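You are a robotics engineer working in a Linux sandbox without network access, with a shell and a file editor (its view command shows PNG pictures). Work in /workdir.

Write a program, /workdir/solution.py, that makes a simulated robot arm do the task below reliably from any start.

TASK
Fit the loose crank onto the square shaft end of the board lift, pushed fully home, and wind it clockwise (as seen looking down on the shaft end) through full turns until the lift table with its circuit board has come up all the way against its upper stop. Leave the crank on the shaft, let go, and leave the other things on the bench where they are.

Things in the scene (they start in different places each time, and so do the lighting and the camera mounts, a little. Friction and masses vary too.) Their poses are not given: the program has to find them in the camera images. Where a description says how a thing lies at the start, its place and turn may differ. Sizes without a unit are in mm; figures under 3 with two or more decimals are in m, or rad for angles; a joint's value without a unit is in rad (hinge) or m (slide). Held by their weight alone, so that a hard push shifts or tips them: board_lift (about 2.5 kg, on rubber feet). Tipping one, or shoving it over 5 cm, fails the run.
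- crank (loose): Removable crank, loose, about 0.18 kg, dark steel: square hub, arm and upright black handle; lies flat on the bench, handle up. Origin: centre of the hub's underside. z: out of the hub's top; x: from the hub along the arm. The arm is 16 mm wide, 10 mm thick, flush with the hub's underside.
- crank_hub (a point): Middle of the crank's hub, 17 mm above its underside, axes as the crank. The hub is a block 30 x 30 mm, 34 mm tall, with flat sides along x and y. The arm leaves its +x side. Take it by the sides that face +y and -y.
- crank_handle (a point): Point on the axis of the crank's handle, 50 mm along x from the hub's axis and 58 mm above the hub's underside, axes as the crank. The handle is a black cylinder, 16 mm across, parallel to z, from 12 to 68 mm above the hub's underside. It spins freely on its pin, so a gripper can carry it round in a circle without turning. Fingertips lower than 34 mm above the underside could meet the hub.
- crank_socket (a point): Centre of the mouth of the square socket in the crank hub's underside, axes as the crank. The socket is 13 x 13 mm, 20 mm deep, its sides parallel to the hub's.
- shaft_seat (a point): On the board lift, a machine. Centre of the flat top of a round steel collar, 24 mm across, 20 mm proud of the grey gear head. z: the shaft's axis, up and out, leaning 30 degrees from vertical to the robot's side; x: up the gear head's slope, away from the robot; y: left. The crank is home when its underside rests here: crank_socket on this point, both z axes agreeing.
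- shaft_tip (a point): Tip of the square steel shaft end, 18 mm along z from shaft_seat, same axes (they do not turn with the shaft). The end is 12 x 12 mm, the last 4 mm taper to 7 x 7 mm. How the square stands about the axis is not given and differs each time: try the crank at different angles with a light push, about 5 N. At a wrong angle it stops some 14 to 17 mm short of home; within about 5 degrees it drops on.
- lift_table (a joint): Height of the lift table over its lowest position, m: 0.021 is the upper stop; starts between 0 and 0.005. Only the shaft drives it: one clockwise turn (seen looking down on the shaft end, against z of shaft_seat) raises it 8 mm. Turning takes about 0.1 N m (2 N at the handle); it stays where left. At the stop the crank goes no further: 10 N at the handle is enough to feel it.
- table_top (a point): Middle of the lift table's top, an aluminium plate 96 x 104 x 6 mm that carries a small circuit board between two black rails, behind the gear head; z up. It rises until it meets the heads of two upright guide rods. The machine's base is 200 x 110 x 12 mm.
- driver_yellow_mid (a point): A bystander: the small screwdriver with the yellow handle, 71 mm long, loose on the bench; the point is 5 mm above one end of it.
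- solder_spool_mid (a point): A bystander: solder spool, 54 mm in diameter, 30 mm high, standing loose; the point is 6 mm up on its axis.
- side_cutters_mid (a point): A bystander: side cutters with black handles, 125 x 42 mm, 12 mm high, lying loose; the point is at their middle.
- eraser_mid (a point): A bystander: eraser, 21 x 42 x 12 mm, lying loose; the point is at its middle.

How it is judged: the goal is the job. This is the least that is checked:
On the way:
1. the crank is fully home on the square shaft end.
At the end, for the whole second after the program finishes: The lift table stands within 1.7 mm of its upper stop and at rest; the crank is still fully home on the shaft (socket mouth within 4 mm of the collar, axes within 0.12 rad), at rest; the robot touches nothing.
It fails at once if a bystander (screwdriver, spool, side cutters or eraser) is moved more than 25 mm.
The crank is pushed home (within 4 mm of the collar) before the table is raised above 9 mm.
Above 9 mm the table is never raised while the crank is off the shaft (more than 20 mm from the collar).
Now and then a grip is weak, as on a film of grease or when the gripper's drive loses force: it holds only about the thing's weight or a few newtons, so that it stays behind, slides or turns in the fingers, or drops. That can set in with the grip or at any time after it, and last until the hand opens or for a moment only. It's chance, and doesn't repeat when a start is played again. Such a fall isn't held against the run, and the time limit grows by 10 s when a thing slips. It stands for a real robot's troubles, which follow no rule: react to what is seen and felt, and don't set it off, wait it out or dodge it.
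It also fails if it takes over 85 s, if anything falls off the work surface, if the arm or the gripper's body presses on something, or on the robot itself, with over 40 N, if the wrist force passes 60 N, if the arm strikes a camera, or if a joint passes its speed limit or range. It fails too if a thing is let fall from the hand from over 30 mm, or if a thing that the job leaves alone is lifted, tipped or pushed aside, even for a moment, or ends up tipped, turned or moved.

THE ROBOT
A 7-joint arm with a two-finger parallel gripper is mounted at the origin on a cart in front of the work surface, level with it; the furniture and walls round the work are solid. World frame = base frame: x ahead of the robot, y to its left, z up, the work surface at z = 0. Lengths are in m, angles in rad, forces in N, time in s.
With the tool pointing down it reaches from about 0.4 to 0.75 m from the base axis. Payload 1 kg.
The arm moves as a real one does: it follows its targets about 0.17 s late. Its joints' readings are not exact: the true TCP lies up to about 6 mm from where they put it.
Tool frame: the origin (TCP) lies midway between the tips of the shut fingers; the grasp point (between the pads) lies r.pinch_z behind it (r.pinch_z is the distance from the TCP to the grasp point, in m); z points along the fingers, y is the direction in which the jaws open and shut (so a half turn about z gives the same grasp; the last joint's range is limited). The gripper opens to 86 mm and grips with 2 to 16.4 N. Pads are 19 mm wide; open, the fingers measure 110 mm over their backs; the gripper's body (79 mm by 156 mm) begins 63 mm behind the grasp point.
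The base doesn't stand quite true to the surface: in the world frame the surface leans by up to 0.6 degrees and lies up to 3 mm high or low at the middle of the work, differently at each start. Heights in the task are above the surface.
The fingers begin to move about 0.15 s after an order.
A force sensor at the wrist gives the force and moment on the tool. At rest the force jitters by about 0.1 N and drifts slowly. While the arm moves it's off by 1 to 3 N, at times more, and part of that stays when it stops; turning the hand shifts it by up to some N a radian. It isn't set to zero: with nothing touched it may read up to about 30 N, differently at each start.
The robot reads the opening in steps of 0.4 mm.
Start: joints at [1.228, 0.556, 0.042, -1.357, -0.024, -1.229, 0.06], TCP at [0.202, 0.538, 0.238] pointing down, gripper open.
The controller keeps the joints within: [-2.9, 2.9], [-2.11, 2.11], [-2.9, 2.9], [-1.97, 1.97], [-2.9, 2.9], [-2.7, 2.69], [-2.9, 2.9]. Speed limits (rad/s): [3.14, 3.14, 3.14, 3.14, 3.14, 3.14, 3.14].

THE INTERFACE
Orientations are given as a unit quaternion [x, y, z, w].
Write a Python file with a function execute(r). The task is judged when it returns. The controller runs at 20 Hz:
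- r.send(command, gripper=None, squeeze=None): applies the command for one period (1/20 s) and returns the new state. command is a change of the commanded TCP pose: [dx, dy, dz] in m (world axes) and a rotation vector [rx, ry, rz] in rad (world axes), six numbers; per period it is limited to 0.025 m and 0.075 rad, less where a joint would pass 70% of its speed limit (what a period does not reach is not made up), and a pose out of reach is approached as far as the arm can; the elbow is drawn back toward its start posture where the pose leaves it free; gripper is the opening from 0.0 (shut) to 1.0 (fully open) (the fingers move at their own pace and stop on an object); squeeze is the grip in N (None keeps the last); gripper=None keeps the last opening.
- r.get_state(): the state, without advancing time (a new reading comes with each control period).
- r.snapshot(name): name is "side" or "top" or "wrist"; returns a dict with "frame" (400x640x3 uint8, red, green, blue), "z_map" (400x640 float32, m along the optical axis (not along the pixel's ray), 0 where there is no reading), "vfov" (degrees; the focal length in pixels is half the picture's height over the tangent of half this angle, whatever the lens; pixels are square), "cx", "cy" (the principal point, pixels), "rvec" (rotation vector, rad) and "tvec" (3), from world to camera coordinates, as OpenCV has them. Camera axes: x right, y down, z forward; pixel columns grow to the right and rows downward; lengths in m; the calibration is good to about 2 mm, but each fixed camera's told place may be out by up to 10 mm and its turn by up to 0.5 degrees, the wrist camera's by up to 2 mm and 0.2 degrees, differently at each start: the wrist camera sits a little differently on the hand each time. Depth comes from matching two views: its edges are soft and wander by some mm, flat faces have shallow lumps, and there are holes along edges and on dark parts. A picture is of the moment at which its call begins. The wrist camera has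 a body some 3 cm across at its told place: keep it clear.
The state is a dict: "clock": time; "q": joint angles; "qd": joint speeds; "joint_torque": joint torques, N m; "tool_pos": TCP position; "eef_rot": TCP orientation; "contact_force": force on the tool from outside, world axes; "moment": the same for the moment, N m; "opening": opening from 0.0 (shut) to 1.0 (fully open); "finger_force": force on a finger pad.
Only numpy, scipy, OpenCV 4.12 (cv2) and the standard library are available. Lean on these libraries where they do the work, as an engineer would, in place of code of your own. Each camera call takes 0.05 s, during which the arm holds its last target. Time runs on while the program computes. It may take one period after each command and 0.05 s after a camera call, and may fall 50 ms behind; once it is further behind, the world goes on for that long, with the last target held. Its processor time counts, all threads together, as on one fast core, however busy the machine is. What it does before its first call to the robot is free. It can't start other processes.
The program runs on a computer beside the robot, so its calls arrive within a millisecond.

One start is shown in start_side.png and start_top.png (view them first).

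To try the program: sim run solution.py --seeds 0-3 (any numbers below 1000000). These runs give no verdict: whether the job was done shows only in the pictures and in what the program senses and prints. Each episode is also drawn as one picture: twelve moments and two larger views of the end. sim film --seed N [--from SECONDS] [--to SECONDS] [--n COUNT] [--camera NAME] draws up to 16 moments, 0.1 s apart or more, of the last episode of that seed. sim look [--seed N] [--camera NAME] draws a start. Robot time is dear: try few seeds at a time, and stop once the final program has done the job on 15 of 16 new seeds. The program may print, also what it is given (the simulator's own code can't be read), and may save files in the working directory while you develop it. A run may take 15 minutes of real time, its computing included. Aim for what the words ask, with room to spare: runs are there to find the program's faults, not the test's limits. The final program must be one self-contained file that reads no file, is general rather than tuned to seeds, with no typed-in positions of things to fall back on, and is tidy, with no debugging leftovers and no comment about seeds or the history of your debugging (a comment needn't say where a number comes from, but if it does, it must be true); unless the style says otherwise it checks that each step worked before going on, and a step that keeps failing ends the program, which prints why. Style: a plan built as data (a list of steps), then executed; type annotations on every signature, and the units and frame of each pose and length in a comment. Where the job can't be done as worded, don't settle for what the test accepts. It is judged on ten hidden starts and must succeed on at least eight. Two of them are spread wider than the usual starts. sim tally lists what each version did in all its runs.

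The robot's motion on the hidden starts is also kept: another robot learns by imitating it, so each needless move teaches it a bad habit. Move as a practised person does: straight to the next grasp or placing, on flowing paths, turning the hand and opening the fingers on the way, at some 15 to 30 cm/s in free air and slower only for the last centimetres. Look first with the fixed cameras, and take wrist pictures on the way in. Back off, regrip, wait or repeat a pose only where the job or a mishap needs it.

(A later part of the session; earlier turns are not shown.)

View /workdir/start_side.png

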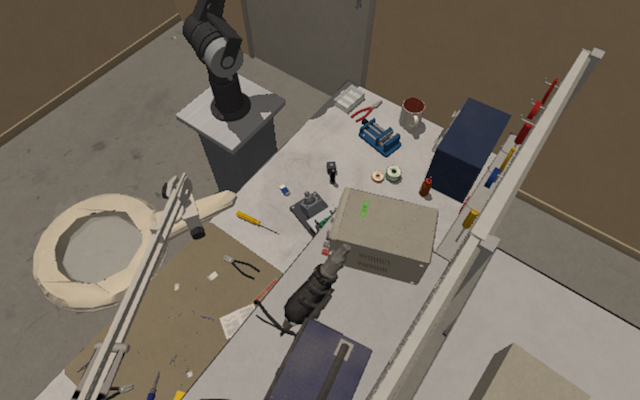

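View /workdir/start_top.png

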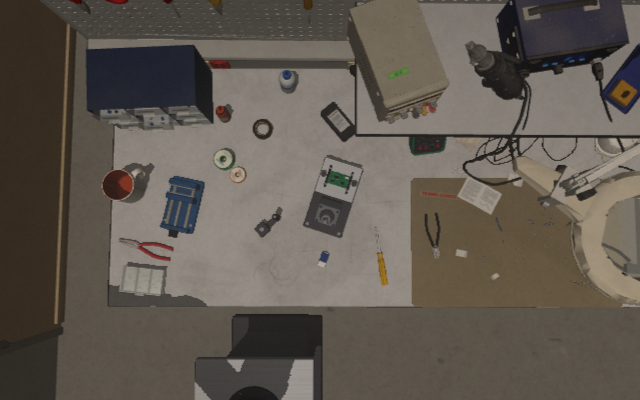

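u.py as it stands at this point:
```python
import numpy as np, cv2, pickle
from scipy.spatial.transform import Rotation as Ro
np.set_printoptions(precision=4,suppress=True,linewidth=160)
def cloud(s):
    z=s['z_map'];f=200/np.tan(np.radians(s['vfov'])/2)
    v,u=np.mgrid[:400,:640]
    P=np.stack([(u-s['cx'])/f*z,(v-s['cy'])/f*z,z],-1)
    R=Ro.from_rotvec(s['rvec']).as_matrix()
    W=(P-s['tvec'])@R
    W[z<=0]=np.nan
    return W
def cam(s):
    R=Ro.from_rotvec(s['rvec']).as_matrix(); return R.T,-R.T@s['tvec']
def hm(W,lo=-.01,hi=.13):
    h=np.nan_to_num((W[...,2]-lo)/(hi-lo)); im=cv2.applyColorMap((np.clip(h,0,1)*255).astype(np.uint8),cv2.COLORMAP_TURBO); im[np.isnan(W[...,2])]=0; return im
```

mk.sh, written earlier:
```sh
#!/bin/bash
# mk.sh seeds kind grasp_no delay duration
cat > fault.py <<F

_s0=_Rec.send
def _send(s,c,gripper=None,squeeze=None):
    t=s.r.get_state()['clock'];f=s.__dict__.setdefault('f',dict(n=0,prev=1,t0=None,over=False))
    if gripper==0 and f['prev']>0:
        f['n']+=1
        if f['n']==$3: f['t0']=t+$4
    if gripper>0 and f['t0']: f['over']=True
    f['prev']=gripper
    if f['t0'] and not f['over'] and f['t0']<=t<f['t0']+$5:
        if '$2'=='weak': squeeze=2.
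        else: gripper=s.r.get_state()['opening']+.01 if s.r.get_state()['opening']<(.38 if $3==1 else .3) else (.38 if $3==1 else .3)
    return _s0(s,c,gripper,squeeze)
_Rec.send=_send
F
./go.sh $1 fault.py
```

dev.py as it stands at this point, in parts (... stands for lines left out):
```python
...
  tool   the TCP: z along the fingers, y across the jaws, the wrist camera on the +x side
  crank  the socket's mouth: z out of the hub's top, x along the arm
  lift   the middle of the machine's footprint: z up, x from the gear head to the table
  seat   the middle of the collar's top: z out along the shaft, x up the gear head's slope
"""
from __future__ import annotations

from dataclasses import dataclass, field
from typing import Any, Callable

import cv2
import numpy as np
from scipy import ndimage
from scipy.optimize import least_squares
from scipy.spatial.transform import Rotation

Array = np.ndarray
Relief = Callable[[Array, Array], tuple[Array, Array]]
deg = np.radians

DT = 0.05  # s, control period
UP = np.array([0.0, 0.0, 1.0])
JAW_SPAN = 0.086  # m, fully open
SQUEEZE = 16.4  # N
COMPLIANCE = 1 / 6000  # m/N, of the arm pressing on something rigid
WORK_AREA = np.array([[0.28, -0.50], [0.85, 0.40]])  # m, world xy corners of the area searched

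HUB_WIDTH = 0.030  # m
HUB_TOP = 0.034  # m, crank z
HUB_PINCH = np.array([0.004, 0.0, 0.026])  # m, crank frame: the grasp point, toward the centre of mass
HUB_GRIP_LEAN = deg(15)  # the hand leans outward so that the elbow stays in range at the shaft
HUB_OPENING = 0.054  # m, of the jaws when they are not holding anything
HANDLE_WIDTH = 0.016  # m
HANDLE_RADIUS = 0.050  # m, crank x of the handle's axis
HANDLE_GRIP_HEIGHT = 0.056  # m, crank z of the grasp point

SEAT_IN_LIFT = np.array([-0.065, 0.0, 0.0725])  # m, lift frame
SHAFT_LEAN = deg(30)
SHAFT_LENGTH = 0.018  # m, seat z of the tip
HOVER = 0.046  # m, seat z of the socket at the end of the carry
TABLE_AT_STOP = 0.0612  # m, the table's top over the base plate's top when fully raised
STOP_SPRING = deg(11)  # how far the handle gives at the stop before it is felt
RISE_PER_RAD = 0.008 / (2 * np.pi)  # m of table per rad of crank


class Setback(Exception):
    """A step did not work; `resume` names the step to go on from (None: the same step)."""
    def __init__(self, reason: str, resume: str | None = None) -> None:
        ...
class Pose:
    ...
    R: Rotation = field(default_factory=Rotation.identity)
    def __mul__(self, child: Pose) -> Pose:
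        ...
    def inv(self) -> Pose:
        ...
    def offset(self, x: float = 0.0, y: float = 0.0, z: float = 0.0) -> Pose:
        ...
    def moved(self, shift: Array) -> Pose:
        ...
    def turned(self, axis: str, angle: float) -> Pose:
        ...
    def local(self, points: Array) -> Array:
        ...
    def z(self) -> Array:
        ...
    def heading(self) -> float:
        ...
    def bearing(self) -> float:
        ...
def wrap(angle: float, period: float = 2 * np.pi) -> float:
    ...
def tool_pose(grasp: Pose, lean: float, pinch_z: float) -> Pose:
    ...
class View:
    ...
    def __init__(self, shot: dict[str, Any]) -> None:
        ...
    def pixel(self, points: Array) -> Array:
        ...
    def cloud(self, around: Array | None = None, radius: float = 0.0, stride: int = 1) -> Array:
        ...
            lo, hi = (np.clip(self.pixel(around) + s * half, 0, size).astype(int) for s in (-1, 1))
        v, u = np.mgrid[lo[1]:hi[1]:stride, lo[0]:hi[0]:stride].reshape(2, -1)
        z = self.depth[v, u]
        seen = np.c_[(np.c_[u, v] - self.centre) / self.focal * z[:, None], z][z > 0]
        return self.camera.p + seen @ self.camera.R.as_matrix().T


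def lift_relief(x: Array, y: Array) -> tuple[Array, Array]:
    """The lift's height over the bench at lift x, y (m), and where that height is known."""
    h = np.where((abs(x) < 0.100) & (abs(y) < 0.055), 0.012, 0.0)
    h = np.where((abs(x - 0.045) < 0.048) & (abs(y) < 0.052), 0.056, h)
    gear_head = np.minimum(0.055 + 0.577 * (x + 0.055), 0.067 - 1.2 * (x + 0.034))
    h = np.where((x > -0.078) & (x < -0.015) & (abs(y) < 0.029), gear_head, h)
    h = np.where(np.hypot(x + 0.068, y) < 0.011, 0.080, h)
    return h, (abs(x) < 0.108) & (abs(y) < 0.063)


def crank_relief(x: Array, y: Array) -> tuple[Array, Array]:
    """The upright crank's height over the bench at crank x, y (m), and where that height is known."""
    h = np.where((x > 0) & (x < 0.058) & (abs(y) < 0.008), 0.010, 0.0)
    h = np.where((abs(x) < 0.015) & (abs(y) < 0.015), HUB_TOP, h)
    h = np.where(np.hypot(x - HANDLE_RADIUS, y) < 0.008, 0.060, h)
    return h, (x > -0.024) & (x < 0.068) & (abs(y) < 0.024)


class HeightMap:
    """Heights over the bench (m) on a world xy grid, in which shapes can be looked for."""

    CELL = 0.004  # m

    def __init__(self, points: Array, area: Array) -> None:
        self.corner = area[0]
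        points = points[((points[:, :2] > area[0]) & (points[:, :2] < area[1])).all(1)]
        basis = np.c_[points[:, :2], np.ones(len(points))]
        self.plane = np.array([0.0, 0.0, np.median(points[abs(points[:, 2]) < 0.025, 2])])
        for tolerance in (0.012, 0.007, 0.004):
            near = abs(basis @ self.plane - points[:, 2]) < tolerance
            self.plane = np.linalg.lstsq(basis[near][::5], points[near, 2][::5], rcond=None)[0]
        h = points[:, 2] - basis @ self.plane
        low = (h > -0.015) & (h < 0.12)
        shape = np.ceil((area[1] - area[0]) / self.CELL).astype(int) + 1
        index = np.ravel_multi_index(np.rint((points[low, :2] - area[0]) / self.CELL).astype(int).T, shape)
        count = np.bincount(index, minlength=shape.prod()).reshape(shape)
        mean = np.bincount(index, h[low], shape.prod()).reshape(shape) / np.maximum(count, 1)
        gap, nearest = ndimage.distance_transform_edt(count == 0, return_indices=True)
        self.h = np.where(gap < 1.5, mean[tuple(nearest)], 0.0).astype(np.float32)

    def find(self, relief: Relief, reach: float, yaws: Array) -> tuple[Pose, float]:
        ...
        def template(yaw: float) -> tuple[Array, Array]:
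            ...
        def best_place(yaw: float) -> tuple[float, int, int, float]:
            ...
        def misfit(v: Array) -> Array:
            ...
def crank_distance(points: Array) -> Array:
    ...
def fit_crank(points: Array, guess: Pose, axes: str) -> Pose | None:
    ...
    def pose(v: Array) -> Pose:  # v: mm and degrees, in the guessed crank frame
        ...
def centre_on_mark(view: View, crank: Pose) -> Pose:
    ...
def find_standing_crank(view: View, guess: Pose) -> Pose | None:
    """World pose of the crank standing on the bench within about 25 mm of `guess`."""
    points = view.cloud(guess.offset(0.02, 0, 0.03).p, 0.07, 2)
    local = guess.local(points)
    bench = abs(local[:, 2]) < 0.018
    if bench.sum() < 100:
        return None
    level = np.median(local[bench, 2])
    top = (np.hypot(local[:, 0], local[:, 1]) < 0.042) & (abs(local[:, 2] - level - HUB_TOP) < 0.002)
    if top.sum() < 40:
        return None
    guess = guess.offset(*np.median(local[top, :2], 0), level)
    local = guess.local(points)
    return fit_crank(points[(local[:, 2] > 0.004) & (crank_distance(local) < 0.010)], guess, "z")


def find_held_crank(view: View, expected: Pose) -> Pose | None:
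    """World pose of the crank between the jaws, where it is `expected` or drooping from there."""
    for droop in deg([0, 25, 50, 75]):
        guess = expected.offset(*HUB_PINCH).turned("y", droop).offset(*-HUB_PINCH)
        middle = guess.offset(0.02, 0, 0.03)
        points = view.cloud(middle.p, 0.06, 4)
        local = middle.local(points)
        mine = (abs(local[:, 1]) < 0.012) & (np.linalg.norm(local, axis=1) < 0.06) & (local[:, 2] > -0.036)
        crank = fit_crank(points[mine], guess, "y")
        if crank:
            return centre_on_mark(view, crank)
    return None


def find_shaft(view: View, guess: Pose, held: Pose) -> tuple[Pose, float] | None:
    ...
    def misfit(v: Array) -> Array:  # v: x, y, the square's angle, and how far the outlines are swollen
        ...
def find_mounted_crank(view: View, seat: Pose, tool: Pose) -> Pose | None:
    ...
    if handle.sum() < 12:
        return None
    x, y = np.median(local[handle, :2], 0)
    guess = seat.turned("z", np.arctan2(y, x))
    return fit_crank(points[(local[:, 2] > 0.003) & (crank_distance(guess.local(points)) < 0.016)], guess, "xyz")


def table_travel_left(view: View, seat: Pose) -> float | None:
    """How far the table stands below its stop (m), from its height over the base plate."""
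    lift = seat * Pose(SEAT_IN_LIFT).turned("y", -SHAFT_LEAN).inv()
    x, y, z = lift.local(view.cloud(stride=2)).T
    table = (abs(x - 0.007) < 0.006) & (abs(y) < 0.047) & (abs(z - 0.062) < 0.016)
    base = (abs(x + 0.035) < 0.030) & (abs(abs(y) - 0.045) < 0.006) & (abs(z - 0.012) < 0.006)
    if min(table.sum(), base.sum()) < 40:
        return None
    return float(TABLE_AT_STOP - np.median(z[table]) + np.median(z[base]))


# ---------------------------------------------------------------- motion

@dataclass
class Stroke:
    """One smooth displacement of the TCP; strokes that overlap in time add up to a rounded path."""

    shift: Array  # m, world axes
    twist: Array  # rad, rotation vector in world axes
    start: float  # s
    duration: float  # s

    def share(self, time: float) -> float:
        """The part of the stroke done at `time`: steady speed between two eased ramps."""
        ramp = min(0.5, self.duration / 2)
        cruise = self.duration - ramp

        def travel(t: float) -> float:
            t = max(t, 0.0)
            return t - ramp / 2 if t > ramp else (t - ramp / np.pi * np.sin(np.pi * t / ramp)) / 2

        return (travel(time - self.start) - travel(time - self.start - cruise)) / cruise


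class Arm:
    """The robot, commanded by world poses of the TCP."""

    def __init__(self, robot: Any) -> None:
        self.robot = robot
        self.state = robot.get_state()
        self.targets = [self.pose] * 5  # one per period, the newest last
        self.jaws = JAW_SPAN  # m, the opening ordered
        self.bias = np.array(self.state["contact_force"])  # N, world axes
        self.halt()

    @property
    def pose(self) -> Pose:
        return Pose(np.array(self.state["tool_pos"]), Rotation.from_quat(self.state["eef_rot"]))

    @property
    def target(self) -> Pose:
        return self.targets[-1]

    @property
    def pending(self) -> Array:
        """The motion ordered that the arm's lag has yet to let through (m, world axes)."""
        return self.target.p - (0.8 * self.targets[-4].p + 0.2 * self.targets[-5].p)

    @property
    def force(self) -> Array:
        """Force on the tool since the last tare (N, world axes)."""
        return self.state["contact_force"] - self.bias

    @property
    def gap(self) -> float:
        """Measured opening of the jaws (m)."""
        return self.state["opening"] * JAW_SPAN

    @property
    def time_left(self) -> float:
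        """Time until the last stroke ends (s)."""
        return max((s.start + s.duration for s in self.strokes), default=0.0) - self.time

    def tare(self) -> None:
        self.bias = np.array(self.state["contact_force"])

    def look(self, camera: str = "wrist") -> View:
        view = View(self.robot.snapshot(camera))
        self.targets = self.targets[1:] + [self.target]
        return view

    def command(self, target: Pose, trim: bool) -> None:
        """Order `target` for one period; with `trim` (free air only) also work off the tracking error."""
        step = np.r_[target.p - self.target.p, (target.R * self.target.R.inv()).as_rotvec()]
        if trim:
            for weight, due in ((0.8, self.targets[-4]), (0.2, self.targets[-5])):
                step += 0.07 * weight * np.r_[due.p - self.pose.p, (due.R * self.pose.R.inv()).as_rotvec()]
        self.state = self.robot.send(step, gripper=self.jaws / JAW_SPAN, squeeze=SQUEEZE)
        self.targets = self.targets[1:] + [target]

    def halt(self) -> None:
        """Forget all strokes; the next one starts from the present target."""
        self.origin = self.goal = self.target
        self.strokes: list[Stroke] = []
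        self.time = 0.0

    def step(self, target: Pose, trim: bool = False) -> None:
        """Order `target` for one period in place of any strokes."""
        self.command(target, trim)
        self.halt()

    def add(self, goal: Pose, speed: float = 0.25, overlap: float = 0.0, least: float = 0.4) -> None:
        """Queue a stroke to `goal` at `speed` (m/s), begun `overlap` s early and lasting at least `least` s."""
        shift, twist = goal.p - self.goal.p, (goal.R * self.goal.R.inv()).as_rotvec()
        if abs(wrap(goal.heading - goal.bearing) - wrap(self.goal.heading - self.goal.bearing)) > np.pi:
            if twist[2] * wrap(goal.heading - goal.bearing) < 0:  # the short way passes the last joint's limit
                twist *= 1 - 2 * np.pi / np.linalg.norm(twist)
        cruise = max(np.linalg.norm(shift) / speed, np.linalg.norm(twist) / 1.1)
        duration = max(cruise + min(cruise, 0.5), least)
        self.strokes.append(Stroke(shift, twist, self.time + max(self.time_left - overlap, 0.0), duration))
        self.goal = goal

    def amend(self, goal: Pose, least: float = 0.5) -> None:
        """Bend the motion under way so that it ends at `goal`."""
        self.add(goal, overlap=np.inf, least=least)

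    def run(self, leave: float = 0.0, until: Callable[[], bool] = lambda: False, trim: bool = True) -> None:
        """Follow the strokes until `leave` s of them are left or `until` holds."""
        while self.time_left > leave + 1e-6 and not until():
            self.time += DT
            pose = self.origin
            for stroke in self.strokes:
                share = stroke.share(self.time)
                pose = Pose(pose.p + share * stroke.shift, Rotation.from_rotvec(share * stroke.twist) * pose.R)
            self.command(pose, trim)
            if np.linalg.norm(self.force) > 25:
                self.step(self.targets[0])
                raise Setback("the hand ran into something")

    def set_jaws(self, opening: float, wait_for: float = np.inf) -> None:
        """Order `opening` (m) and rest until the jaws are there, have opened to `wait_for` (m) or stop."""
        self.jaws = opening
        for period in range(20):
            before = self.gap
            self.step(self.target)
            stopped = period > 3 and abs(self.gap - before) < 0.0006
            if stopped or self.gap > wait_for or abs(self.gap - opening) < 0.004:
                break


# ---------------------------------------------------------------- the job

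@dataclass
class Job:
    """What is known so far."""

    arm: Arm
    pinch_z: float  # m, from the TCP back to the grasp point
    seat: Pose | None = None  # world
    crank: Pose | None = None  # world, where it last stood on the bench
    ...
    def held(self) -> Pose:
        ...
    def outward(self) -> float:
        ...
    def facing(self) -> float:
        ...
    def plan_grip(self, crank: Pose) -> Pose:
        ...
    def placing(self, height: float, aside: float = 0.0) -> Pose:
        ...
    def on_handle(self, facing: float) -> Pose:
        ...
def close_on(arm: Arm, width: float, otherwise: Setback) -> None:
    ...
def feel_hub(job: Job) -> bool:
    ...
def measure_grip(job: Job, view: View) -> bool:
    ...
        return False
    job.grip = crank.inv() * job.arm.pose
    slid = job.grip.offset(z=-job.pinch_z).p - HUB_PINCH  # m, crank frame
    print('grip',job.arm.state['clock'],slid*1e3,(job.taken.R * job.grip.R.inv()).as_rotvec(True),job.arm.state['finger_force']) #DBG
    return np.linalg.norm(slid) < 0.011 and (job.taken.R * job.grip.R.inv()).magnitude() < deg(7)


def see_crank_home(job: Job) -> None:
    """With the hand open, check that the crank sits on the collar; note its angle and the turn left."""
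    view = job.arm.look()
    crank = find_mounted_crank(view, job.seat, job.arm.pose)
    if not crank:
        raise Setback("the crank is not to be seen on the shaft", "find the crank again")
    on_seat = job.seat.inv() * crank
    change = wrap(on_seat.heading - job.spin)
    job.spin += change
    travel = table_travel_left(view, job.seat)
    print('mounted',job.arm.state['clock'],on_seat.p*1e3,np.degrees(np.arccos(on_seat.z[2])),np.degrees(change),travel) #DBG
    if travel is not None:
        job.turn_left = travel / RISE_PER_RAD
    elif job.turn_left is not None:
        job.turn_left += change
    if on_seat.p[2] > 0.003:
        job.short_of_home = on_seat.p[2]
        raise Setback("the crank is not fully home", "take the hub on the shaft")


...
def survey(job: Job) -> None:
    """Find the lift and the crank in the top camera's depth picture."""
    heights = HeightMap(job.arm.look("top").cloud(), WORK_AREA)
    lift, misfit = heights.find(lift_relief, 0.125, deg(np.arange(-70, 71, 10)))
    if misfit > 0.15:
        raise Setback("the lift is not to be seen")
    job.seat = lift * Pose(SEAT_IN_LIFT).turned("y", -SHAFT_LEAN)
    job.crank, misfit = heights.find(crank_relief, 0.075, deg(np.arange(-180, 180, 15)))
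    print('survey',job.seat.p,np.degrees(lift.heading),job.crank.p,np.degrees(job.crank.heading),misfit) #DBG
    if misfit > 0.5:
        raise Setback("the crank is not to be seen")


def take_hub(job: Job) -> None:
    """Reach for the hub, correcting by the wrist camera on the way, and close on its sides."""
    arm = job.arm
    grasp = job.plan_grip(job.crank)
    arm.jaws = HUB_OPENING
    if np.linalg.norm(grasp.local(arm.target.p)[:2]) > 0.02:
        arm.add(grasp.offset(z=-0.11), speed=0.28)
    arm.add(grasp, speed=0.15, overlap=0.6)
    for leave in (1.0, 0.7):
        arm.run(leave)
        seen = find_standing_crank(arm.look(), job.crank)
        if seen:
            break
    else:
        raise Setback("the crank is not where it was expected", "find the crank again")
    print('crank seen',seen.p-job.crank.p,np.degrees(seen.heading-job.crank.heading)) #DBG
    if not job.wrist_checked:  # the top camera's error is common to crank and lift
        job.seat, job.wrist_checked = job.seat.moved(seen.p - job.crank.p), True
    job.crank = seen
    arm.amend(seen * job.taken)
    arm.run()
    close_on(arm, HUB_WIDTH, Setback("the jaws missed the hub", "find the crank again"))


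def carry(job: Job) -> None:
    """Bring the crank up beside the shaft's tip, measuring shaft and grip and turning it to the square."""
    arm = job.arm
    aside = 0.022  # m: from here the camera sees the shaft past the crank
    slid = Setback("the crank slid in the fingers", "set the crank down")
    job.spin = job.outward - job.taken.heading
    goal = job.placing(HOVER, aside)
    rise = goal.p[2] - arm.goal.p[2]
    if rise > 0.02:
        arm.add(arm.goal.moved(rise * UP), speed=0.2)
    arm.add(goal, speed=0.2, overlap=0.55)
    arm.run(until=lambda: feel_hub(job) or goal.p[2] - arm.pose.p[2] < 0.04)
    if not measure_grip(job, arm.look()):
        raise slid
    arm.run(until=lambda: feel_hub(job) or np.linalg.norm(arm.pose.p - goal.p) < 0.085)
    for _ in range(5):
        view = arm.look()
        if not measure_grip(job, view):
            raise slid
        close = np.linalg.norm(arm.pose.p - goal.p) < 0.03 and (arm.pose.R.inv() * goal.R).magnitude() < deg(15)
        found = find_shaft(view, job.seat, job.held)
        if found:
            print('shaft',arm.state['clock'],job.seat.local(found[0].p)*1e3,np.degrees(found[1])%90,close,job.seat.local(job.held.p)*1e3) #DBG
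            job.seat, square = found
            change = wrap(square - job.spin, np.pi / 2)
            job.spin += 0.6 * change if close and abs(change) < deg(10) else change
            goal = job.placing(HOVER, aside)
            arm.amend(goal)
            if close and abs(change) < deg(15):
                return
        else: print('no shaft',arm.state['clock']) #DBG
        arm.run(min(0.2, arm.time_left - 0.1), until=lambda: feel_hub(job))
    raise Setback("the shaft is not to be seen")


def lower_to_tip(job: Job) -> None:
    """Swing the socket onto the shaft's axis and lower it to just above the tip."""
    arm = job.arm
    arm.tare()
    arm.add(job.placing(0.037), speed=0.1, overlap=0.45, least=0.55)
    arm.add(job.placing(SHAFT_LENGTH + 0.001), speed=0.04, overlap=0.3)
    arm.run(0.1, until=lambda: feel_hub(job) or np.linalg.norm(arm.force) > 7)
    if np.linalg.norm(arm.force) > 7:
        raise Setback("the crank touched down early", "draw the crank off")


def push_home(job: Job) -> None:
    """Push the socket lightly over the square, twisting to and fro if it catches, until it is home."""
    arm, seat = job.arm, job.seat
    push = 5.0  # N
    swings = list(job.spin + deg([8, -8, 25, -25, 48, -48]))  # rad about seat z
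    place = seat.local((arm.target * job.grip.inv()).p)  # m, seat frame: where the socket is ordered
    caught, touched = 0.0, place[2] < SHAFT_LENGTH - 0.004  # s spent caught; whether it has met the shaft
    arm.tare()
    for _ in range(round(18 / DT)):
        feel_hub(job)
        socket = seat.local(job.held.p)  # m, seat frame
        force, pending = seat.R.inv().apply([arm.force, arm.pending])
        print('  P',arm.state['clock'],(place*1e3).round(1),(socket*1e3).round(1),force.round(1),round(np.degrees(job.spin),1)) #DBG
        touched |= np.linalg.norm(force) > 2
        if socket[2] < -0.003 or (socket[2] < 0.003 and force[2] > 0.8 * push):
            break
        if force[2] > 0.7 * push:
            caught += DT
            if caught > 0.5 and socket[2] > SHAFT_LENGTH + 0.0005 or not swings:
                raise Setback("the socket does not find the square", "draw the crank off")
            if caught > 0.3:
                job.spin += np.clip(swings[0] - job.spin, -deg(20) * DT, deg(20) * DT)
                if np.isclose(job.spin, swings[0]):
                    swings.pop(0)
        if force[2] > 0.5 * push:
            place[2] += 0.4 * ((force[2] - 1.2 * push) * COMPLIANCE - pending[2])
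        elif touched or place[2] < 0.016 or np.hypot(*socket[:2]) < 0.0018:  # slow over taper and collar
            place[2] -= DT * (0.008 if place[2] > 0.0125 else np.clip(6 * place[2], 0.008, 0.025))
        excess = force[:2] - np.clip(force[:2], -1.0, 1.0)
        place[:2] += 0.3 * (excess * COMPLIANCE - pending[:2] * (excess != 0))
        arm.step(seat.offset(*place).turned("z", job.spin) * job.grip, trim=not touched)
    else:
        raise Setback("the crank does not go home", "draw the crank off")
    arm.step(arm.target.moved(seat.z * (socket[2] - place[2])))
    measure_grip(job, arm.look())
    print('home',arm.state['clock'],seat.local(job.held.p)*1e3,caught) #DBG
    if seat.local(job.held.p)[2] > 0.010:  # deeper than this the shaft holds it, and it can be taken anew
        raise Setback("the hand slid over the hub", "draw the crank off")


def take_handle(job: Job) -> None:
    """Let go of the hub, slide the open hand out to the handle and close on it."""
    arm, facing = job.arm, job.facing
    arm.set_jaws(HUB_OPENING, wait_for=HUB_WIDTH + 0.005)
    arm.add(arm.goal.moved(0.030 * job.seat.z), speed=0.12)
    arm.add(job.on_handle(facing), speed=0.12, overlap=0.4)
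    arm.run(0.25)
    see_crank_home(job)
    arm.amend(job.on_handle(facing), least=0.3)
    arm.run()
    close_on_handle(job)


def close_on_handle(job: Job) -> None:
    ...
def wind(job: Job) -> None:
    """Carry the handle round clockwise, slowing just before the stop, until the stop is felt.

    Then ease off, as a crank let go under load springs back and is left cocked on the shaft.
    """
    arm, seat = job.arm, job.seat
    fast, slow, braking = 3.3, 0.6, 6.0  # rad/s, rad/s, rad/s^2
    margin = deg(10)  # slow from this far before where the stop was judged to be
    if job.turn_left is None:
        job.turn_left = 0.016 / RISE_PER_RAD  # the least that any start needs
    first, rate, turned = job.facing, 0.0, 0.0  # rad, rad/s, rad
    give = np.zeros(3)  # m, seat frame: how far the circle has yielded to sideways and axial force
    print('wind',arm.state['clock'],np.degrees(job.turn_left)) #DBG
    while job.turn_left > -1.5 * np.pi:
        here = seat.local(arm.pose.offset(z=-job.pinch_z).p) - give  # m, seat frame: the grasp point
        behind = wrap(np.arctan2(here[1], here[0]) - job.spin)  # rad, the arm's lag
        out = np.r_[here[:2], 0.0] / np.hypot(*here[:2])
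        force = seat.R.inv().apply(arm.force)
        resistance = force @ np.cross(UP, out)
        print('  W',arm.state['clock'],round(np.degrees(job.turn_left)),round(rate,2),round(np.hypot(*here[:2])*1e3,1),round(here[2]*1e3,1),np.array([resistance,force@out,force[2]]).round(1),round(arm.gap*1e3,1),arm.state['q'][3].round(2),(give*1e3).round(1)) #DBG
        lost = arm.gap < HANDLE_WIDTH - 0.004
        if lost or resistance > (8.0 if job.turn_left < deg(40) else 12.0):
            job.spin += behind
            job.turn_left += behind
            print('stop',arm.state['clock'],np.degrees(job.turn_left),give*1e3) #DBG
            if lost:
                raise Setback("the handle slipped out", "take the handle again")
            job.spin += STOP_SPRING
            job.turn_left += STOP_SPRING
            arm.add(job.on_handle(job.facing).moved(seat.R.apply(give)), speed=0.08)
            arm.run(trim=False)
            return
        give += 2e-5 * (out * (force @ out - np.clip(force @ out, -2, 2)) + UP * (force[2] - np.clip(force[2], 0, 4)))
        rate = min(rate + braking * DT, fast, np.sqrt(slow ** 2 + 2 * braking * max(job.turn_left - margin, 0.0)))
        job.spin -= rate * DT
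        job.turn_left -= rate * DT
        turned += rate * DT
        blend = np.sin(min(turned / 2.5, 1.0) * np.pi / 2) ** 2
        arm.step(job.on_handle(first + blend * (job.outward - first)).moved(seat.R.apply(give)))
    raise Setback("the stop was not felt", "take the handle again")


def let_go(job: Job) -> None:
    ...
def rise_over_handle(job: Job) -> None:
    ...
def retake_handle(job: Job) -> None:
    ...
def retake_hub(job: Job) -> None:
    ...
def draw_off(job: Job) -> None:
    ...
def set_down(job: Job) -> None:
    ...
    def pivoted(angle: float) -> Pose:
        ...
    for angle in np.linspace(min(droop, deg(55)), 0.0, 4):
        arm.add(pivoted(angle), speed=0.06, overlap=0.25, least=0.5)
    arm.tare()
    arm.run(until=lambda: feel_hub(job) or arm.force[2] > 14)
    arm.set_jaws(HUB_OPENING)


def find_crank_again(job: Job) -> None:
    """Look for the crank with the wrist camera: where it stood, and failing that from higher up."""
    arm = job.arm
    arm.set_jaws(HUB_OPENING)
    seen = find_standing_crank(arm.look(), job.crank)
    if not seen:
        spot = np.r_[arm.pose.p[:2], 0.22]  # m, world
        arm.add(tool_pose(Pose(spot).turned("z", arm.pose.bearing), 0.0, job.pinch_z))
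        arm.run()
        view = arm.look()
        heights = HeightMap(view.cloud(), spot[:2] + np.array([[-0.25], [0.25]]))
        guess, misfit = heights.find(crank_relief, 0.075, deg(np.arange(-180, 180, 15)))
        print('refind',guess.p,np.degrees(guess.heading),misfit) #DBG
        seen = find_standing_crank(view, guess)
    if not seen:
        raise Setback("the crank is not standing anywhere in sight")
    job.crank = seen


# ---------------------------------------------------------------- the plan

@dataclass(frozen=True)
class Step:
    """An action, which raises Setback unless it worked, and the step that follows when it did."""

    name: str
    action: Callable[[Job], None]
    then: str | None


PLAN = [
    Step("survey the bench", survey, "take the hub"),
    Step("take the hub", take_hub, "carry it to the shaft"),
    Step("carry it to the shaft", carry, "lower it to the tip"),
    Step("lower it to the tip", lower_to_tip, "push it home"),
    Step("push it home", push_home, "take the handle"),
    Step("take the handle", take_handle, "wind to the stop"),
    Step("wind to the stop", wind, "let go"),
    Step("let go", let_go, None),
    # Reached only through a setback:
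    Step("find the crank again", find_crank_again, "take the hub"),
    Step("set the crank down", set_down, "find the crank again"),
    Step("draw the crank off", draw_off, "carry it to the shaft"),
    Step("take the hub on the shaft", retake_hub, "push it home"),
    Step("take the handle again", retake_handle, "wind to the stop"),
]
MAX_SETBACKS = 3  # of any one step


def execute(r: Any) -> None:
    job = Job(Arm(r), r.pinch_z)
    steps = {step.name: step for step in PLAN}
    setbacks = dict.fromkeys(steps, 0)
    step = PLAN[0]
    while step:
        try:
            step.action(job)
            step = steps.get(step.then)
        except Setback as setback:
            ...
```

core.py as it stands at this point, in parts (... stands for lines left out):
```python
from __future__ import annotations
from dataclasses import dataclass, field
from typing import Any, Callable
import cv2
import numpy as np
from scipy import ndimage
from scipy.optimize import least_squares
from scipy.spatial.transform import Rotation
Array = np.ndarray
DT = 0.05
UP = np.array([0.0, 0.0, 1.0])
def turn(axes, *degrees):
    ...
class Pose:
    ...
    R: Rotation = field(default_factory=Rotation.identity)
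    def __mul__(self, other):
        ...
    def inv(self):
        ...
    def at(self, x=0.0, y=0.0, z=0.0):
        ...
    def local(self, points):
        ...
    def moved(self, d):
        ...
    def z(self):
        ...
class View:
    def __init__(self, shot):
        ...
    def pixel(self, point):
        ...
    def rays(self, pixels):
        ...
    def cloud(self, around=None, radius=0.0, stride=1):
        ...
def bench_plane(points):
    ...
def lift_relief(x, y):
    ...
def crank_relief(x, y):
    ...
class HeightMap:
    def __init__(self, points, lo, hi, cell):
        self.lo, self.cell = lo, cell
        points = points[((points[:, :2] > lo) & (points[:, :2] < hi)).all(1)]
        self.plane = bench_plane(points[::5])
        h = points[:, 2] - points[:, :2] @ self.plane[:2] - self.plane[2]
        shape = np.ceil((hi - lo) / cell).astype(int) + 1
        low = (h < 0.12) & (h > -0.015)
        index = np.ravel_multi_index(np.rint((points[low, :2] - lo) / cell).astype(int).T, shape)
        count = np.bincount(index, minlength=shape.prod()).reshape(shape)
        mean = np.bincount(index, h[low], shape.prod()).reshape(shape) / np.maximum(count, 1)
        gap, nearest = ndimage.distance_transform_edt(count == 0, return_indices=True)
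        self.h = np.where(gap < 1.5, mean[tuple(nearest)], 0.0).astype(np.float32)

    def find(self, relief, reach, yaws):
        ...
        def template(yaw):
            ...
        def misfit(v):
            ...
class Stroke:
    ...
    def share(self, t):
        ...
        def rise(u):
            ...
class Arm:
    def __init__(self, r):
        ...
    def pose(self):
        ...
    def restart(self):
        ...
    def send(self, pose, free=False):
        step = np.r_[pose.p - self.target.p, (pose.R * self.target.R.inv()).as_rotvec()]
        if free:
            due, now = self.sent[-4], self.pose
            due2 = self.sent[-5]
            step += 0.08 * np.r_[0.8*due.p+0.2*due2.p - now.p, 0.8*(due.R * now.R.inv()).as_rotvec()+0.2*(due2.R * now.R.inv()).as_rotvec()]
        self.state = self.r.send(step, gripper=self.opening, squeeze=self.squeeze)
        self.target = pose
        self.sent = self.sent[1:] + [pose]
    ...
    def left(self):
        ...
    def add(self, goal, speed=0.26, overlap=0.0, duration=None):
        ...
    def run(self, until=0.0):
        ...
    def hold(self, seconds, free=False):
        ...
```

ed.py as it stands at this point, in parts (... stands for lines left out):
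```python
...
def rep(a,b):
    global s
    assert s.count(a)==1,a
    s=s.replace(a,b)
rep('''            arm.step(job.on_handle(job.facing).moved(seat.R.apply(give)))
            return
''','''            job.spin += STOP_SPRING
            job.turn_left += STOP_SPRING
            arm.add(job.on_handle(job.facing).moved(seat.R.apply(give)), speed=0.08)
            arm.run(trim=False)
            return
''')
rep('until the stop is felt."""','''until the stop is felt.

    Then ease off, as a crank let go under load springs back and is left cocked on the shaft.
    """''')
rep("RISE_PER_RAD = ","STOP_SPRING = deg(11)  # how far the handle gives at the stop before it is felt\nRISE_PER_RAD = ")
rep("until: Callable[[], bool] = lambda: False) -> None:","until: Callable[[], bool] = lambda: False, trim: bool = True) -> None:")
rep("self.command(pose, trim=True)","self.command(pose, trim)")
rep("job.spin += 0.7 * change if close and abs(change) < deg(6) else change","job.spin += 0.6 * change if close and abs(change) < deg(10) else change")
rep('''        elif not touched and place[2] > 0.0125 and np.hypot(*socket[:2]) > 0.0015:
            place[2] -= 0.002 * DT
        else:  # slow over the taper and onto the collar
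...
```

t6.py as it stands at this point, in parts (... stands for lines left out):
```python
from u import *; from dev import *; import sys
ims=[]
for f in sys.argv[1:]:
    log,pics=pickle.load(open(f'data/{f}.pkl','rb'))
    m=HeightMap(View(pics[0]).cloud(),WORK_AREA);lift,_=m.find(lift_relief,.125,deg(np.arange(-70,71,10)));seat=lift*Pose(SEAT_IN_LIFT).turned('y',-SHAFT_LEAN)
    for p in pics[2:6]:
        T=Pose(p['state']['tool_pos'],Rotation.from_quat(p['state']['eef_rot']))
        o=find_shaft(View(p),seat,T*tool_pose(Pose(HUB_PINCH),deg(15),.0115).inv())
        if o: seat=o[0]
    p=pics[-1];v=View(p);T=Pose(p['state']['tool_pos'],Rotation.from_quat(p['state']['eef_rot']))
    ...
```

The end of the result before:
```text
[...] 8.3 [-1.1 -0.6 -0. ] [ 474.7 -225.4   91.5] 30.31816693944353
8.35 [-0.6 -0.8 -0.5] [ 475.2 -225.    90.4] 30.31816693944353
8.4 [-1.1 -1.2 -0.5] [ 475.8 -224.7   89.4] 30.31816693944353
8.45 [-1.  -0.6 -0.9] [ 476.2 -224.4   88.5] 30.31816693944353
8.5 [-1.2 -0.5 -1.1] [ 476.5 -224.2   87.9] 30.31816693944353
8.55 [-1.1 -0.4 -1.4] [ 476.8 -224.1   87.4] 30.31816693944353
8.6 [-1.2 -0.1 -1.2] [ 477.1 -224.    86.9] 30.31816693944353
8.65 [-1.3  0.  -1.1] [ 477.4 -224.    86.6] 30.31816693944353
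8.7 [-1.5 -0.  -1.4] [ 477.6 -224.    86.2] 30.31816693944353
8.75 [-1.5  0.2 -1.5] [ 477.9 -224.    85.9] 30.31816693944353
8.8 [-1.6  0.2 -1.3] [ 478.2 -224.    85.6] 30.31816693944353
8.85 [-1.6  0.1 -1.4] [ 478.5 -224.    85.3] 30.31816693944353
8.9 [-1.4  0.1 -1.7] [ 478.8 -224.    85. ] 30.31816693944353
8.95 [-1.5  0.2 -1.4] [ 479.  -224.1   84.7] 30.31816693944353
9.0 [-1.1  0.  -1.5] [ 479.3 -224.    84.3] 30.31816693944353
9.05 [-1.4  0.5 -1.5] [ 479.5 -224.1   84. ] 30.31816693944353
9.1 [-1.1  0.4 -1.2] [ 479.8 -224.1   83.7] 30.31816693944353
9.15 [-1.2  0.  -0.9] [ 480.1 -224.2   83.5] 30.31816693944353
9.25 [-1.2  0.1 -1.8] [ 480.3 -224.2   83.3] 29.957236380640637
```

```bash
cd /workdir; cat > ed.py <<'E'
s=open('dev.py').read()
def rep(a,b):
    global s
    assert s.count(a)==1,a
    s=s.replace(a,b)
def between(a,b,new):
    global s
    i=s.index(a);j=s.index(b,i);s=s[:i]+new+s[j:]
rep("from dataclasses import dataclass, field\n","from dataclasses import dataclass, field\nfrom functools import partial\n")
rep("SQUEEZE = 16.4  # N","FIRM, LIGHT = 16.4, 3.0  # N, grips")
rep("squeeze=SQUEEZE","squeeze=self.squeeze")
rep("        self.bias = np.array(self.state[\"contact_force\"])  # N, world axes\n","        self.squeeze = FIRM  # N\n        self.bias = np.array(self.state[\"contact_force\"])  # N, world axes\n")
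rep("STOP_SPRING = deg(11)","STOP_SPRING = deg(8)")
rep("class HeightMap:",'''def lying_crank_relief(side: int, x: Array, y: Array) -> tuple[Array, Array]:
    """The same for a crank on its side: x along its arm, its own z axis along `side` (+1 or -1) times y."""
    z = side * y
    h = np.where((x > 0) & (x < 0.058) & (z > 0) & (z < 0.010), 0.021, 0.0)
    h = np.where((abs(x - HANDLE_RADIUS) < 0.008) & (z > 0) & (z < 0.068), 0.019, h)
    h = np.where((abs(x) < 0.015) & (z > 0) & (z < HUB_TOP), HUB_WIDTH, h)
    return h, (x > -0.024) & (x < 0.068) & (z > -0.009) & (z < 0.077)


class HeightMap:''')
rep('''    return fit_crank(points[(local[:, 2] > 0.004) & (crank_distance(local) < 0.010)], guess, "z")
''','''    mine = (local[:, 2] > 0.004) & (crank_distance(local) < 0.010)
    if (mine & (local[:, 2] > 0.055)).sum() < 10:  # no upright handle
        return None
    return fit_crank(points[mine], guess, "z")


def find_lying_crank(view: View, heights: HeightMap) -> Pose | None:
    """World pose of the crank if it lies on one of its hub's sides."""
    found = {side: heights.find(partial(lying_crank_relief, side), 0.105, FULL_CIRCLE) for side in (1, -1)}
    side = min(found, key=lambda s: found[s][1])
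    place, misfit = found[side]
    print('lying',side,place.p,np.degrees(place.heading),misfit) #DBG
    if misfit > 0.4:
        return None
    guess = place.offset(z=HUB_WIDTH / 2).turned("x", -side * np.pi / 2)
    points = view.cloud(guess.offset(0.02, 0, 0.03).p, 0.07)
    mine = (points[:, 2] > place.p[2] + 0.006) & (crank_distance(guess.local(points)) < 0.010)
    return fit_crank(points[mine], guess, "yz")
''')
s=s.replace("deg(np.arange(-180, 180, 15))","FULL_CIRCLE")
rep("\nHUB_WIDTH =","FULL_CIRCLE = deg(np.arange(-180, 180, 15))  # the headings tried for the crank\n\nHUB_WIDTH =")
rep("deg([0, 25, 50, 75])","deg([0, 25, 50, 75, -20])")
between("def lower_to_tip","def push_home",'''def lower_to_tip(job: Job) -> None:
    """Swing the socket onto the shaft's axis and lower it to just above the tip."""
    arm = job.arm
    above_tip = SHAFT_LENGTH + 0.001  # m, seat z

    def touched() -> bool:
        return feel_hub(job) or arm.force @ job.seat.z > 3.5

    arm.add(job.placing(0.037), speed=0.1, overlap=0.45, least=0.55)
    arm.add(job.placing(above_tip), speed=0.04, overlap=0.3)
    arm.run(0.7, until=lambda: feel_hub(job))
    arm.tare()
    arm.run(0.25, until=touched)
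    if not measure_grip(job, arm.look()):
        raise Setback("the crank slid in the fingers", "draw the crank off")
    arm.amend(job.placing(above_tip), least=0.25)
    arm.run(0.05, until=touched)
    if touched():
        raise Setback("the crank touched down early", "draw the crank off")


''')
between("    measure_grip(job, arm.look())\n    print('home'","def take_handle",'''    crank = find_held_crank(arm.look(), job.held)
    on_seat = crank and seat.inv() * crank
    print('home',arm.state['clock'],on_seat and (on_seat.p*1e3,np.degrees(np.arccos(on_seat.z[2]))),caught) #DBG
    if not (on_seat and is_on_shaft(on_seat)):
        raise Setback("the hand went down without the crank", "draw the crank off")


''')
rep("def see_crank_home",'''def is_on_shaft(crank: Pose) -> bool:
    """Whether a crank at this pose in the seat frame is far enough over the square to stay there."""
    return np.hypot(*crank.p[:2]) < 0.006 and abs(crank.p[2]) < 0.010 and crank.z[2] > np.cos(deg(12))


def see_crank_home''')
rep('''        if lost or resistance > (8.0 if job.turn_left < deg(40) else 12.0):
''','''        felt.append(resistance)
        limit = np.clip(np.median(felt[-20:]) + 3.0, 4.5, 7.0) if job.turn_left < deg(25) else 10.0  # N
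        if lost or min(felt[-2:]) > limit:
''')
rep("    give = np.zeros(3)","    felt: list[float] = []  # N, the resistance in each period\n    give = np.zeros(3)")
between("def find_crank_again","# ---------------------------------------------------------------- the plan",'''def find_crank_again(job: Job) -> None:
    """Look for the crank with the wrist camera: where it stood, and failing that from higher up."""
    arm = job.arm
    arm.set_jaws(HUB_OPENING)
    seen = find_standing_crank(arm.look(), job.crank)
    if not seen:
        spot = 0.6 * arm.pose.p[:2] + 0.4 * job.crank.p[:2]  # m, world xy
        vantage = Pose(np.r_[spot * max(1.0, 0.48 / np.linalg.norm(spot)), 0.21])
        arm.add(arm.goal.moved(max(0.17 - arm.goal.p[2], 0.0) * UP))
        arm.add(tool_pose(vantage.turned("z", vantage.bearing), 0.0, job.pinch_z), overlap=0.4)
        arm.run()
        view = arm.look()
        mounted = find_mounted_crank(view, job.seat, arm.pose)
        if mounted and is_on_shaft(job.seat.inv() * mounted):
            raise Setback("the crank has stayed on the shaft", "take the handle again")
        heights = HeightMap(view.cloud(), spot + np.array([[-0.25], [0.25]]))
        guess, misfit = heights.find(crank_relief, 0.075, FULL_CIRCLE)
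        print('refind',guess.p,np.degrees(guess.heading),misfit) #DBG
        seen = find_standing_crank(view, guess)
        lying = None if seen else find_lying_crank(view, heights)
        if lying:
            job.crank = lying
            raise Setback("the crank lies on its side", "stand the crank up")
    if not seen:
        raise Setback("the crank is nowhere to be seen standing or on its side")
    job.crank = seen


def stand_up(job: Job) -> None:
    """Pinch the lying crank's handle lightly and swing it up, rolling the hub over its edge."""
    arm, crank = job.arm, job.crank
    side = np.sign(crank.R.apply([0, 1, 0])[2])  # +1 if the hub's +y side is up
    edge = crank.offset(y=-side * HUB_WIDTH / 2).p  # m, world: the edge that stays on the bench
    along = np.r_[crank.z[:2], 0.0] / np.hypot(*crank.z[:2])
    pinch = crank.offset(HANDLE_RADIUS, 0, HANDLE_GRIP_HEIGHT).p  # m, world
    pinch[2] = edge[2] + job.pinch_z + 0.004
    heading = crank.bearing + wrap(np.arctan2(along[1], along[0]) - crank.bearing, np.pi)
    grasp = tool_pose(Pose(pinch).turned("z", heading), 0.0, job.pinch_z)
    arm.jaws, arm.squeeze = 0.036, LIGHT
    arm.add(grasp.moved(0.08 * UP))
    arm.add(grasp, speed=0.1, overlap=0.3)
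    arm.run()
    close_on(arm, HANDLE_WIDTH, Setback("the jaws missed the handle", "find the crank again"))
    for angle in deg([22, 45, 68, 90]):
        swung = edge + Rotation.from_rotvec(angle * np.cross(along, UP)).apply(pinch - edge)
        arm.add(grasp.moved(swung - pinch), overlap=0.35, least=0.7)
    arm.run()
    job.crank = Pose(edge - along * HUB_WIDTH / 2).turned("z", crank.heading)
    arm.set_jaws(HUB_OPENING)
    arm.add(arm.goal.moved(0.06 * UP))
    arm.run()


''')
rep("    arm.jaws = HUB_OPENING\n","    arm.jaws, arm.squeeze = HUB_OPENING, FIRM\n")
rep('''    Step("set the crank down",''','''    Step("stand the crank up", stand_up, "find the crank again"),
    Step("set the crank down",''')
rep("where it last stood on the bench","where it last was on the bench")
rep('''    if np.linalg.norm(grasp.local(arm.target.p)[:2]) > 0.02:
''','''    if np.linalg.norm(grasp.local(arm.target.p)[:2]) > 0.015 or (grasp.R.inv() * arm.target.R).magnitude() > deg(20):
''')
open('dev.py','w').write(s)
E
python3 ed.py; python3 - <<'E'
from u import *; from dev import *
log,pics=pickle.load(open('data/r4709789742.pkl','rb'))
for p in pics[-12:]:
    if p['state']['tool_pos'][2]>.18:
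        v=View(p);h=HeightMap(v.cloud(),p['state']['tool_pos'][:2]+np.array([[-.25],[.25]]));g,_=h.find(crank_relief,.075,FULL_CIRCLE)
        c=find_lying_crank(v,h);print(find_standing_crank(v,g),c and (c.p,c.R.as_euler('ZYX',True)))
E
./mk.sh 3 weak 1 0.5 99;  ./mk.sh 1 open 1 1.6 0.5
```

```text
lying 1 [ 0.3537 -0.1663 -0.003 ] 136.54973307672 0.380039459697242
None (array([ 0.3556, -0.1681,  0.0136]), array([135.0072,   9.014 , -90.1216]))
lying -1 [ 0.337  -0.1947 -0.0028] 143.73419635482304 0.3426612568664536
None (array([ 0.3378, -0.1959,  0.0126]), array([143.5013,   0.7251,  89.9985]))
lying 1 [ 0.3616 -0.1681 -0.0023] 133.3537745769895 0.14519991937345403
None (array([ 0.3608, -0.1685,  0.0126]), array([135.6552,   1.1375, -89.9772]))
lying 1 [ 0.3613 -0.1661 -0.0023] 137.06240239658314 0.13098330512229497
None (array([ 0.3608, -0.1683,  0.0126]), array([135.7226,   1.1679, -90.0137]))
lying 1 [ 0.3607 -0.1671 -0.0023] 135.55350118861756 0.10316017758396047
None (array([ 0.3613, -0.1677,  0.0127]), array([136.2312,   1.435 , -89.9915]))
lying 1 [ 0.36   -0.1659 -0.0024] 138.8459168162288 0.10694304908138585
None (array([ 0.3609, -0.1682,  0.0126]), array([136.1264,   1.2639, -90.03  ]))
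lying 1 [ 0.3605 -0.1669 -0.0023] 136.28242428019746 0.09330520765505085
None (array([ 0.3607, -0.1681,  0.0125]), array([136.2805,   1.3818, -90.    ]))
lying -1 [ 0.3379 -0.1955 -0.0027] 147.3770953292513 0.3388041255982996
None (array([ 0.3391, -0.1957,  0.0127]), array([146.6072,   0.891 ,  89.994 ]))
seed 3: ran (20.01 s, 0.21 s of it while the program computed)
  peaks (forces smoothed over 0.04 s; joint_speed as a share of its limit): {'wrist_N': 7.88, 'joint_speed': 0.3}
  printed:
    survey [ 0.485 -0.229  0.075] 3.654258841086249 [ 0.454 -0.036  0.001] 27.66499479387416 0.178523232970892
    crank seen [ 0.003  0.006 -0.002] -3.204607179484412
    grip 4.9083 [-0.661  1.212 -2.892] [-0.    -0.885  0.   ] 1.999936387874186
    grip 5.5583 [-0.689  1.27  -2.945] [-0.    -1.113  0.   ] 1.9986862383666448
    shaft 5.5583 [-3.474 -2.107  0.086] 65.97663037860045 False [ 10.191 103.286  48.937]
    grip 5.9583 [-0.518  1.144 -2.889] [ 0.    -1.001 -0.   ] 1.9989092768810224
    shaft 5.9583 [-0.867  0.121  0.805] 64.68101228079409 True [ 9.187 35.629 50.636]
    grip 6.9583 [-0.442  1.275 -2.843] [-0.    -0.868 -0.   ] 1.9998382528137881
    home 8.9083 (array([-0.085,  0.065,  0.369]), np.float64(1.575912587643459)) 0.0
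    mounted 9.8083 [ 0.377 -0.133  0.033] 1.457180133374051 1.1053713189677008 0.02011894821992539
    wind 10.6583 905.3526698966426
    stop 17.2583 -32.22577892284536 [ 0.4    0.558 -0.911]
    mounted 18.6583 [1.53  0.19  0.642] 6.510659483697426 7.837707237379235 None
    done: the table is at its stop and the crank is home
    saved data/r4971068432.pkl
seed 3 drawn, picture: /workdir/pics/film_17_3.png
1 run
seed 1: ran (23.96 s, 0.21 s of it while the program computed)
  peaks (forces smoothed over 0.04 s; joint_speed as a share of its limit): {'wrist_N': 12.3, 'joint_speed': 0.34}
  printed:
    survey [ 0.572 -0.159  0.067] 18.20950612644964 [ 0.463  0.021 -0.003] 4.396909718487596 0.11856112312568674
    crank seen [ 0.009 -0.015  0.005] -1.7598433008988394
    grip 4.7417 [-1.427 -0.283 -3.772] [ 0.    -0.863  0.   ] 16.38282073661685
    no grip 5.4417
    5.4 s, carry it to the shaft: the crank slid in the fingers
    5.9 s, set the crank down: the crank left the fingers
    refind [ 0.545 -0.108  0.002] 13.93899946758244 0.17660730344476733
    crank seen [-0.001  0.001 -0.   ] -2.215656436986882
    grip 9.7583 [ 0.18  -0.37  -0.872] [-0.    -0.333 -0.   ] 16.383583098922827
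    grip 9.7583 [-0.675  0.893 -9.689] [ 0.    -1.164 -0.   ] 16.383583098922827
    shaft 9.7583 [-2.216 -0.705  4.036] 18.409226106243054 False [-4.944 71.113 21.365]
    grip 10.8083 [ 0.163 -0.385 -0.828] [ 0.    -0.383  0.   ] 16.38274644285957
    shaft 10.8083 [-1.802 -0.593  0.882] 21.143109865698992 True [-6.63  21.005 40.721]
    grip 11.8083 [-0.085 -0.453 -0.905] [ 0.    -0.452  0.   ] 16.383248544616436
    home 13.8083 (array([ 0.223, -0.291,  0.64 ]), np.float64(0.18767968261865345)) 0.0
    mounted 14.7583 [-0.189  0.782  0.455] 0.5571104579987165 -2.9122900980393194 0.019788746599677384
    wind 15.6083 890.4935969854822
    stop 21.1583 4.660912381464826 [-0.061  0.988  1.48 ]
    mounted 22.6083 [ 0.232 -0.282  0.409] 1.6949989152850857 0.38293782268142085 0.00038574948802191575
    done: the table is at its stop and the crank is home
    saved data/r5004697467.pkl
seed 1 drawn, picture: /workdir/pics/film_18_1.png
1 run
```

```bash
cd /workdir; cat > ed.py <<'E'
s=open('dev.py').read()
def rep(a,b):
    global s
    assert s.count(a)==1,a
    s=s.replace(a,b)
def between(a,b,new):
    global s
    i=s.index(a);j=s.index(b,i);s=s[:i]+new+s[j:]
between("        basis = np.c_[points[:, :2], np.ones","        low = (h >","        self.plane = bench_plane(points[::5])\n        h = points[:, 2] - points[:, :2] @ self.plane[:2] - self.plane[2]\n")
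rep("def lift_relief",'''def bench_plane(points: Array) -> Array:
    """(a, b, c) of the plane z = a x + b y + c (m) that most of the points near z = 0 lie on."""
    basis = np.c_[points[:, :2], np.ones(len(points))]
    plane = np.array([0.0, 0.0, np.median(points[abs(points[:, 2]) < 0.025, 2])])
    for tolerance in (0.010, 0.006, 0.004):
        near = abs(basis @ plane - points[:, 2]) < tolerance
        plane = np.linalg.lstsq(basis[near], points[near, 2], rcond=None)[0]
    return plane


def lift_relief''')
between("def table_travel_left","# ---------------------------------------------------------------- motion",'''def table_travel_left(view: View, seat: Pose) -> float | None:
    """How far the table stands below its stop (m), from its height over the bench."""
    lift = seat * Pose(SEAT_IN_LIFT).turned("y", -SHAFT_LEAN).inv()
    points = lift.local(view.cloud(stride=3))
    x, y, z = points.T
    table = (abs(x - 0.007) < 0.006) & (abs(y) < 0.047) & (abs(z - 0.062) < 0.016)  # its bare front edge
    bench = (abs(x) < 0.13) & (abs(abs(y) - 0.10) < 0.04) & (abs(z) < 0.01)
    if table.sum() < 30 or bench.sum() < 500:
        return None
    plane = bench_plane(points[bench])
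    return float(TABLE_AT_STOP - np.median(z[table] - points[table, :2] @ plane[:2] - plane[2]))


''')
rep("TABLE_AT_STOP = 0.0612  # m, the table's top over the base plate's top when fully raised","TABLE_AT_STOP = 0.0735  # m, the table's top over the bench when fully raised")
rep("    if misfit > 0.4:\n","    if misfit > 0.25:\n")
rep("        view = View(self.robot.snapshot(camera))\n","        \"\"\"Take a picture; `state` is then that of the picture's moment.\"\"\"\n        self.state = self.robot.get_state()\n        view = View(self.robot.snapshot(camera))\n")
open('dev.py','w').write(s)
E
python3 ed.py; cat > t8.py <<'E'
from u import *; from dev import *; import sys
for f,tot in (('r4595309998',837),('r4594972338',889),('r4599949275',818),('r4598586589',935),('r4971068432',937),('r5004697467',886)):
    log,pics=pickle.load(open(f'data/{f}.pkl','rb'))
    m=HeightMap(View(pics[0]).cloud(),WORK_AREA);lift,_=m.find(lift_relief,.125,deg(np.arange(-70,71,10)));seat=lift*Pose(SEAT_IN_LIFT).turned('y',-SHAFT_LEAN)
    tp=lambda p:Pose(p['state']['tool_pos'],Rotation.from_quat(p['state']['eef_rot']))
    for p in pics[2:-3]:
        o=find_shaft(View(p),seat,tp(p)*tool_pose(Pose(HUB_PINCH),deg(15),.0115).inv())
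        if o: seat=o[0]
    t=[table_travel_left(View(p),seat) for p in pics[-4:]];print(f,tot,[x and round(x*45000) for x in t])
E
python3 t8.py; python3 - <<'E'
from u import *
for f in ('r4971068432',):
  log,pics=pickle.load(open(f'data/{f}.pkl','rb'))
  f0=[s for s,*_ in log if s['clock']>16][0]
  for s,*_ in log:
    if 16.4<s['clock']<18.3: print(round(s['clock'],2),(s['contact_force']-f0['contact_force']).round(1),(s['tool_pos']*1e3).round(1),round(s['opening']*86))
E
```

```text
r4595309998 837 [837, 832, 826, 15]
r4594972338 889 [875, 874, 876, 2]
r4599949275 818 [814, 817, 821, None]
r4598586589 935 [926, 930, 924, None]
r4971068432 937 [925, 929, 928, None]
r5004697467 886 [878, 874, 879, -3]
16.41 [-1.3  0.3  0. ] [ 421.  -198.6   89.4] 16
16.46 [-1.1  0.5  0.1] [ 421.7 -197.3   89.8] 16
16.51 [-1.4  0.5  0.2] [ 422.4 -196.2   90.2] 16
16.56 [-1.1  0.6  0.2] [ 423.  -195.    90.5] 16
16.61 [-1.   0.7  0.6] [ 423.7 -193.8   90.9] 16
16.66 [-0.8  0.3  0.6] [ 424.4 -192.7   91.3] 16
16.71 [-0.1 -0.5  0.7] [ 425.1 -191.6   91.7] 16
16.76 [ 0.5 -0.6  0.2] [ 425.8 -190.6   92.1] 16
16.81 [ 0.1 -0.4 -0.4] [ 426.6 -189.6   92.7] 16
16.86 [ 0.1 -0.1 -0.2] [ 427.5 -188.5   93.3] 16
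16.91 [-0.1  0.5  0.1] [ 428.5 -187.4   94. ] 16
16.96 [-0.   0.4  0.4] [ 429.5 -186.5   94.6] 16
17.01 [-0.1  0.3  0.2] [ 430.5 -185.5   95.2] 16
17.06 [-0.9 -0.6 -0.5] [ 431.1 -185.1   95.8] 16
17.11 [-1.2 -1.5 -0.8] [ 431.5 -184.7   96.2] 16
17.16 [-2.  -1.8 -1.9] [ 432.1 -184.2   96.7] 16
17.21 [-2.6 -2.2 -2.1] [ 432.8 -183.5   97.3] 16
17.26 [-3.5 -2.8 -3.1] [ 433.5 -183.1   97.8] 16
17.31 [-3.9 -2.8 -3. ] [ 434.1 -182.6   98.4] 16
17.36 [-4.7 -3.2 -2.7] [ 434.7 -182.2   98.8] 16
17.41 [-4.3 -2.1 -2.9] [ 435.2 -181.6   99. ] 16
17.46 [-4.2 -1.9 -2.9] [ 435.3 -181.2   99. ] 16
17.51 [-3.9 -1.6 -3.2] [ 435.2 -181.4   99. ] 16
17.56 [-4.8 -0.7 -2. ] [ 435.2 -181.5   98.9] 16
17.61 [-4.5  1.4 -0.2] [ 434.8 -181.8   98.6] 16
17.66 [-3.8  1.9  1. ] [ 433.9 -182.5   97.9] 16
17.71 [-3.4  3.1  1.8] [ 432.9 -183.3   97.2] 16
17.76 [-3.4  3.2  1.8] [ 432.2 -183.9   96.7] 16
17.81 [-3.9  3.7  2.3] [ 431.9 -184.1   96.3] 16
17.86 [-1.3  2.7  2.3] [ 434.8 -186.    96.4] 19
17.91 [0.4 1.6 2.9] [ 436.2 -187.2   97. ] 27
17.96 [-1.8  2.7  2.6] [ 434.  -186.4   96.3] 35
18.01 [0.1 1.8 2.1] [ 434.3 -186.9   96. ] 44
18.06 [-0.7  1.9  2.8] [ 434.  -187.3   96.5] 51
18.11 [-0.3  1.5  2.4] [ 433.7 -187.3   96.2] 53
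18.16 [0.4 1.1 2.5] [ 432.1 -186.6   95.6] 53
18.21 [0.5 1.7 2.2] [ 429.7 -185.8   95.7] 54
18.26 [0.5 2.5 1.3] [ 427.3 -185.2   97.6] 54
```

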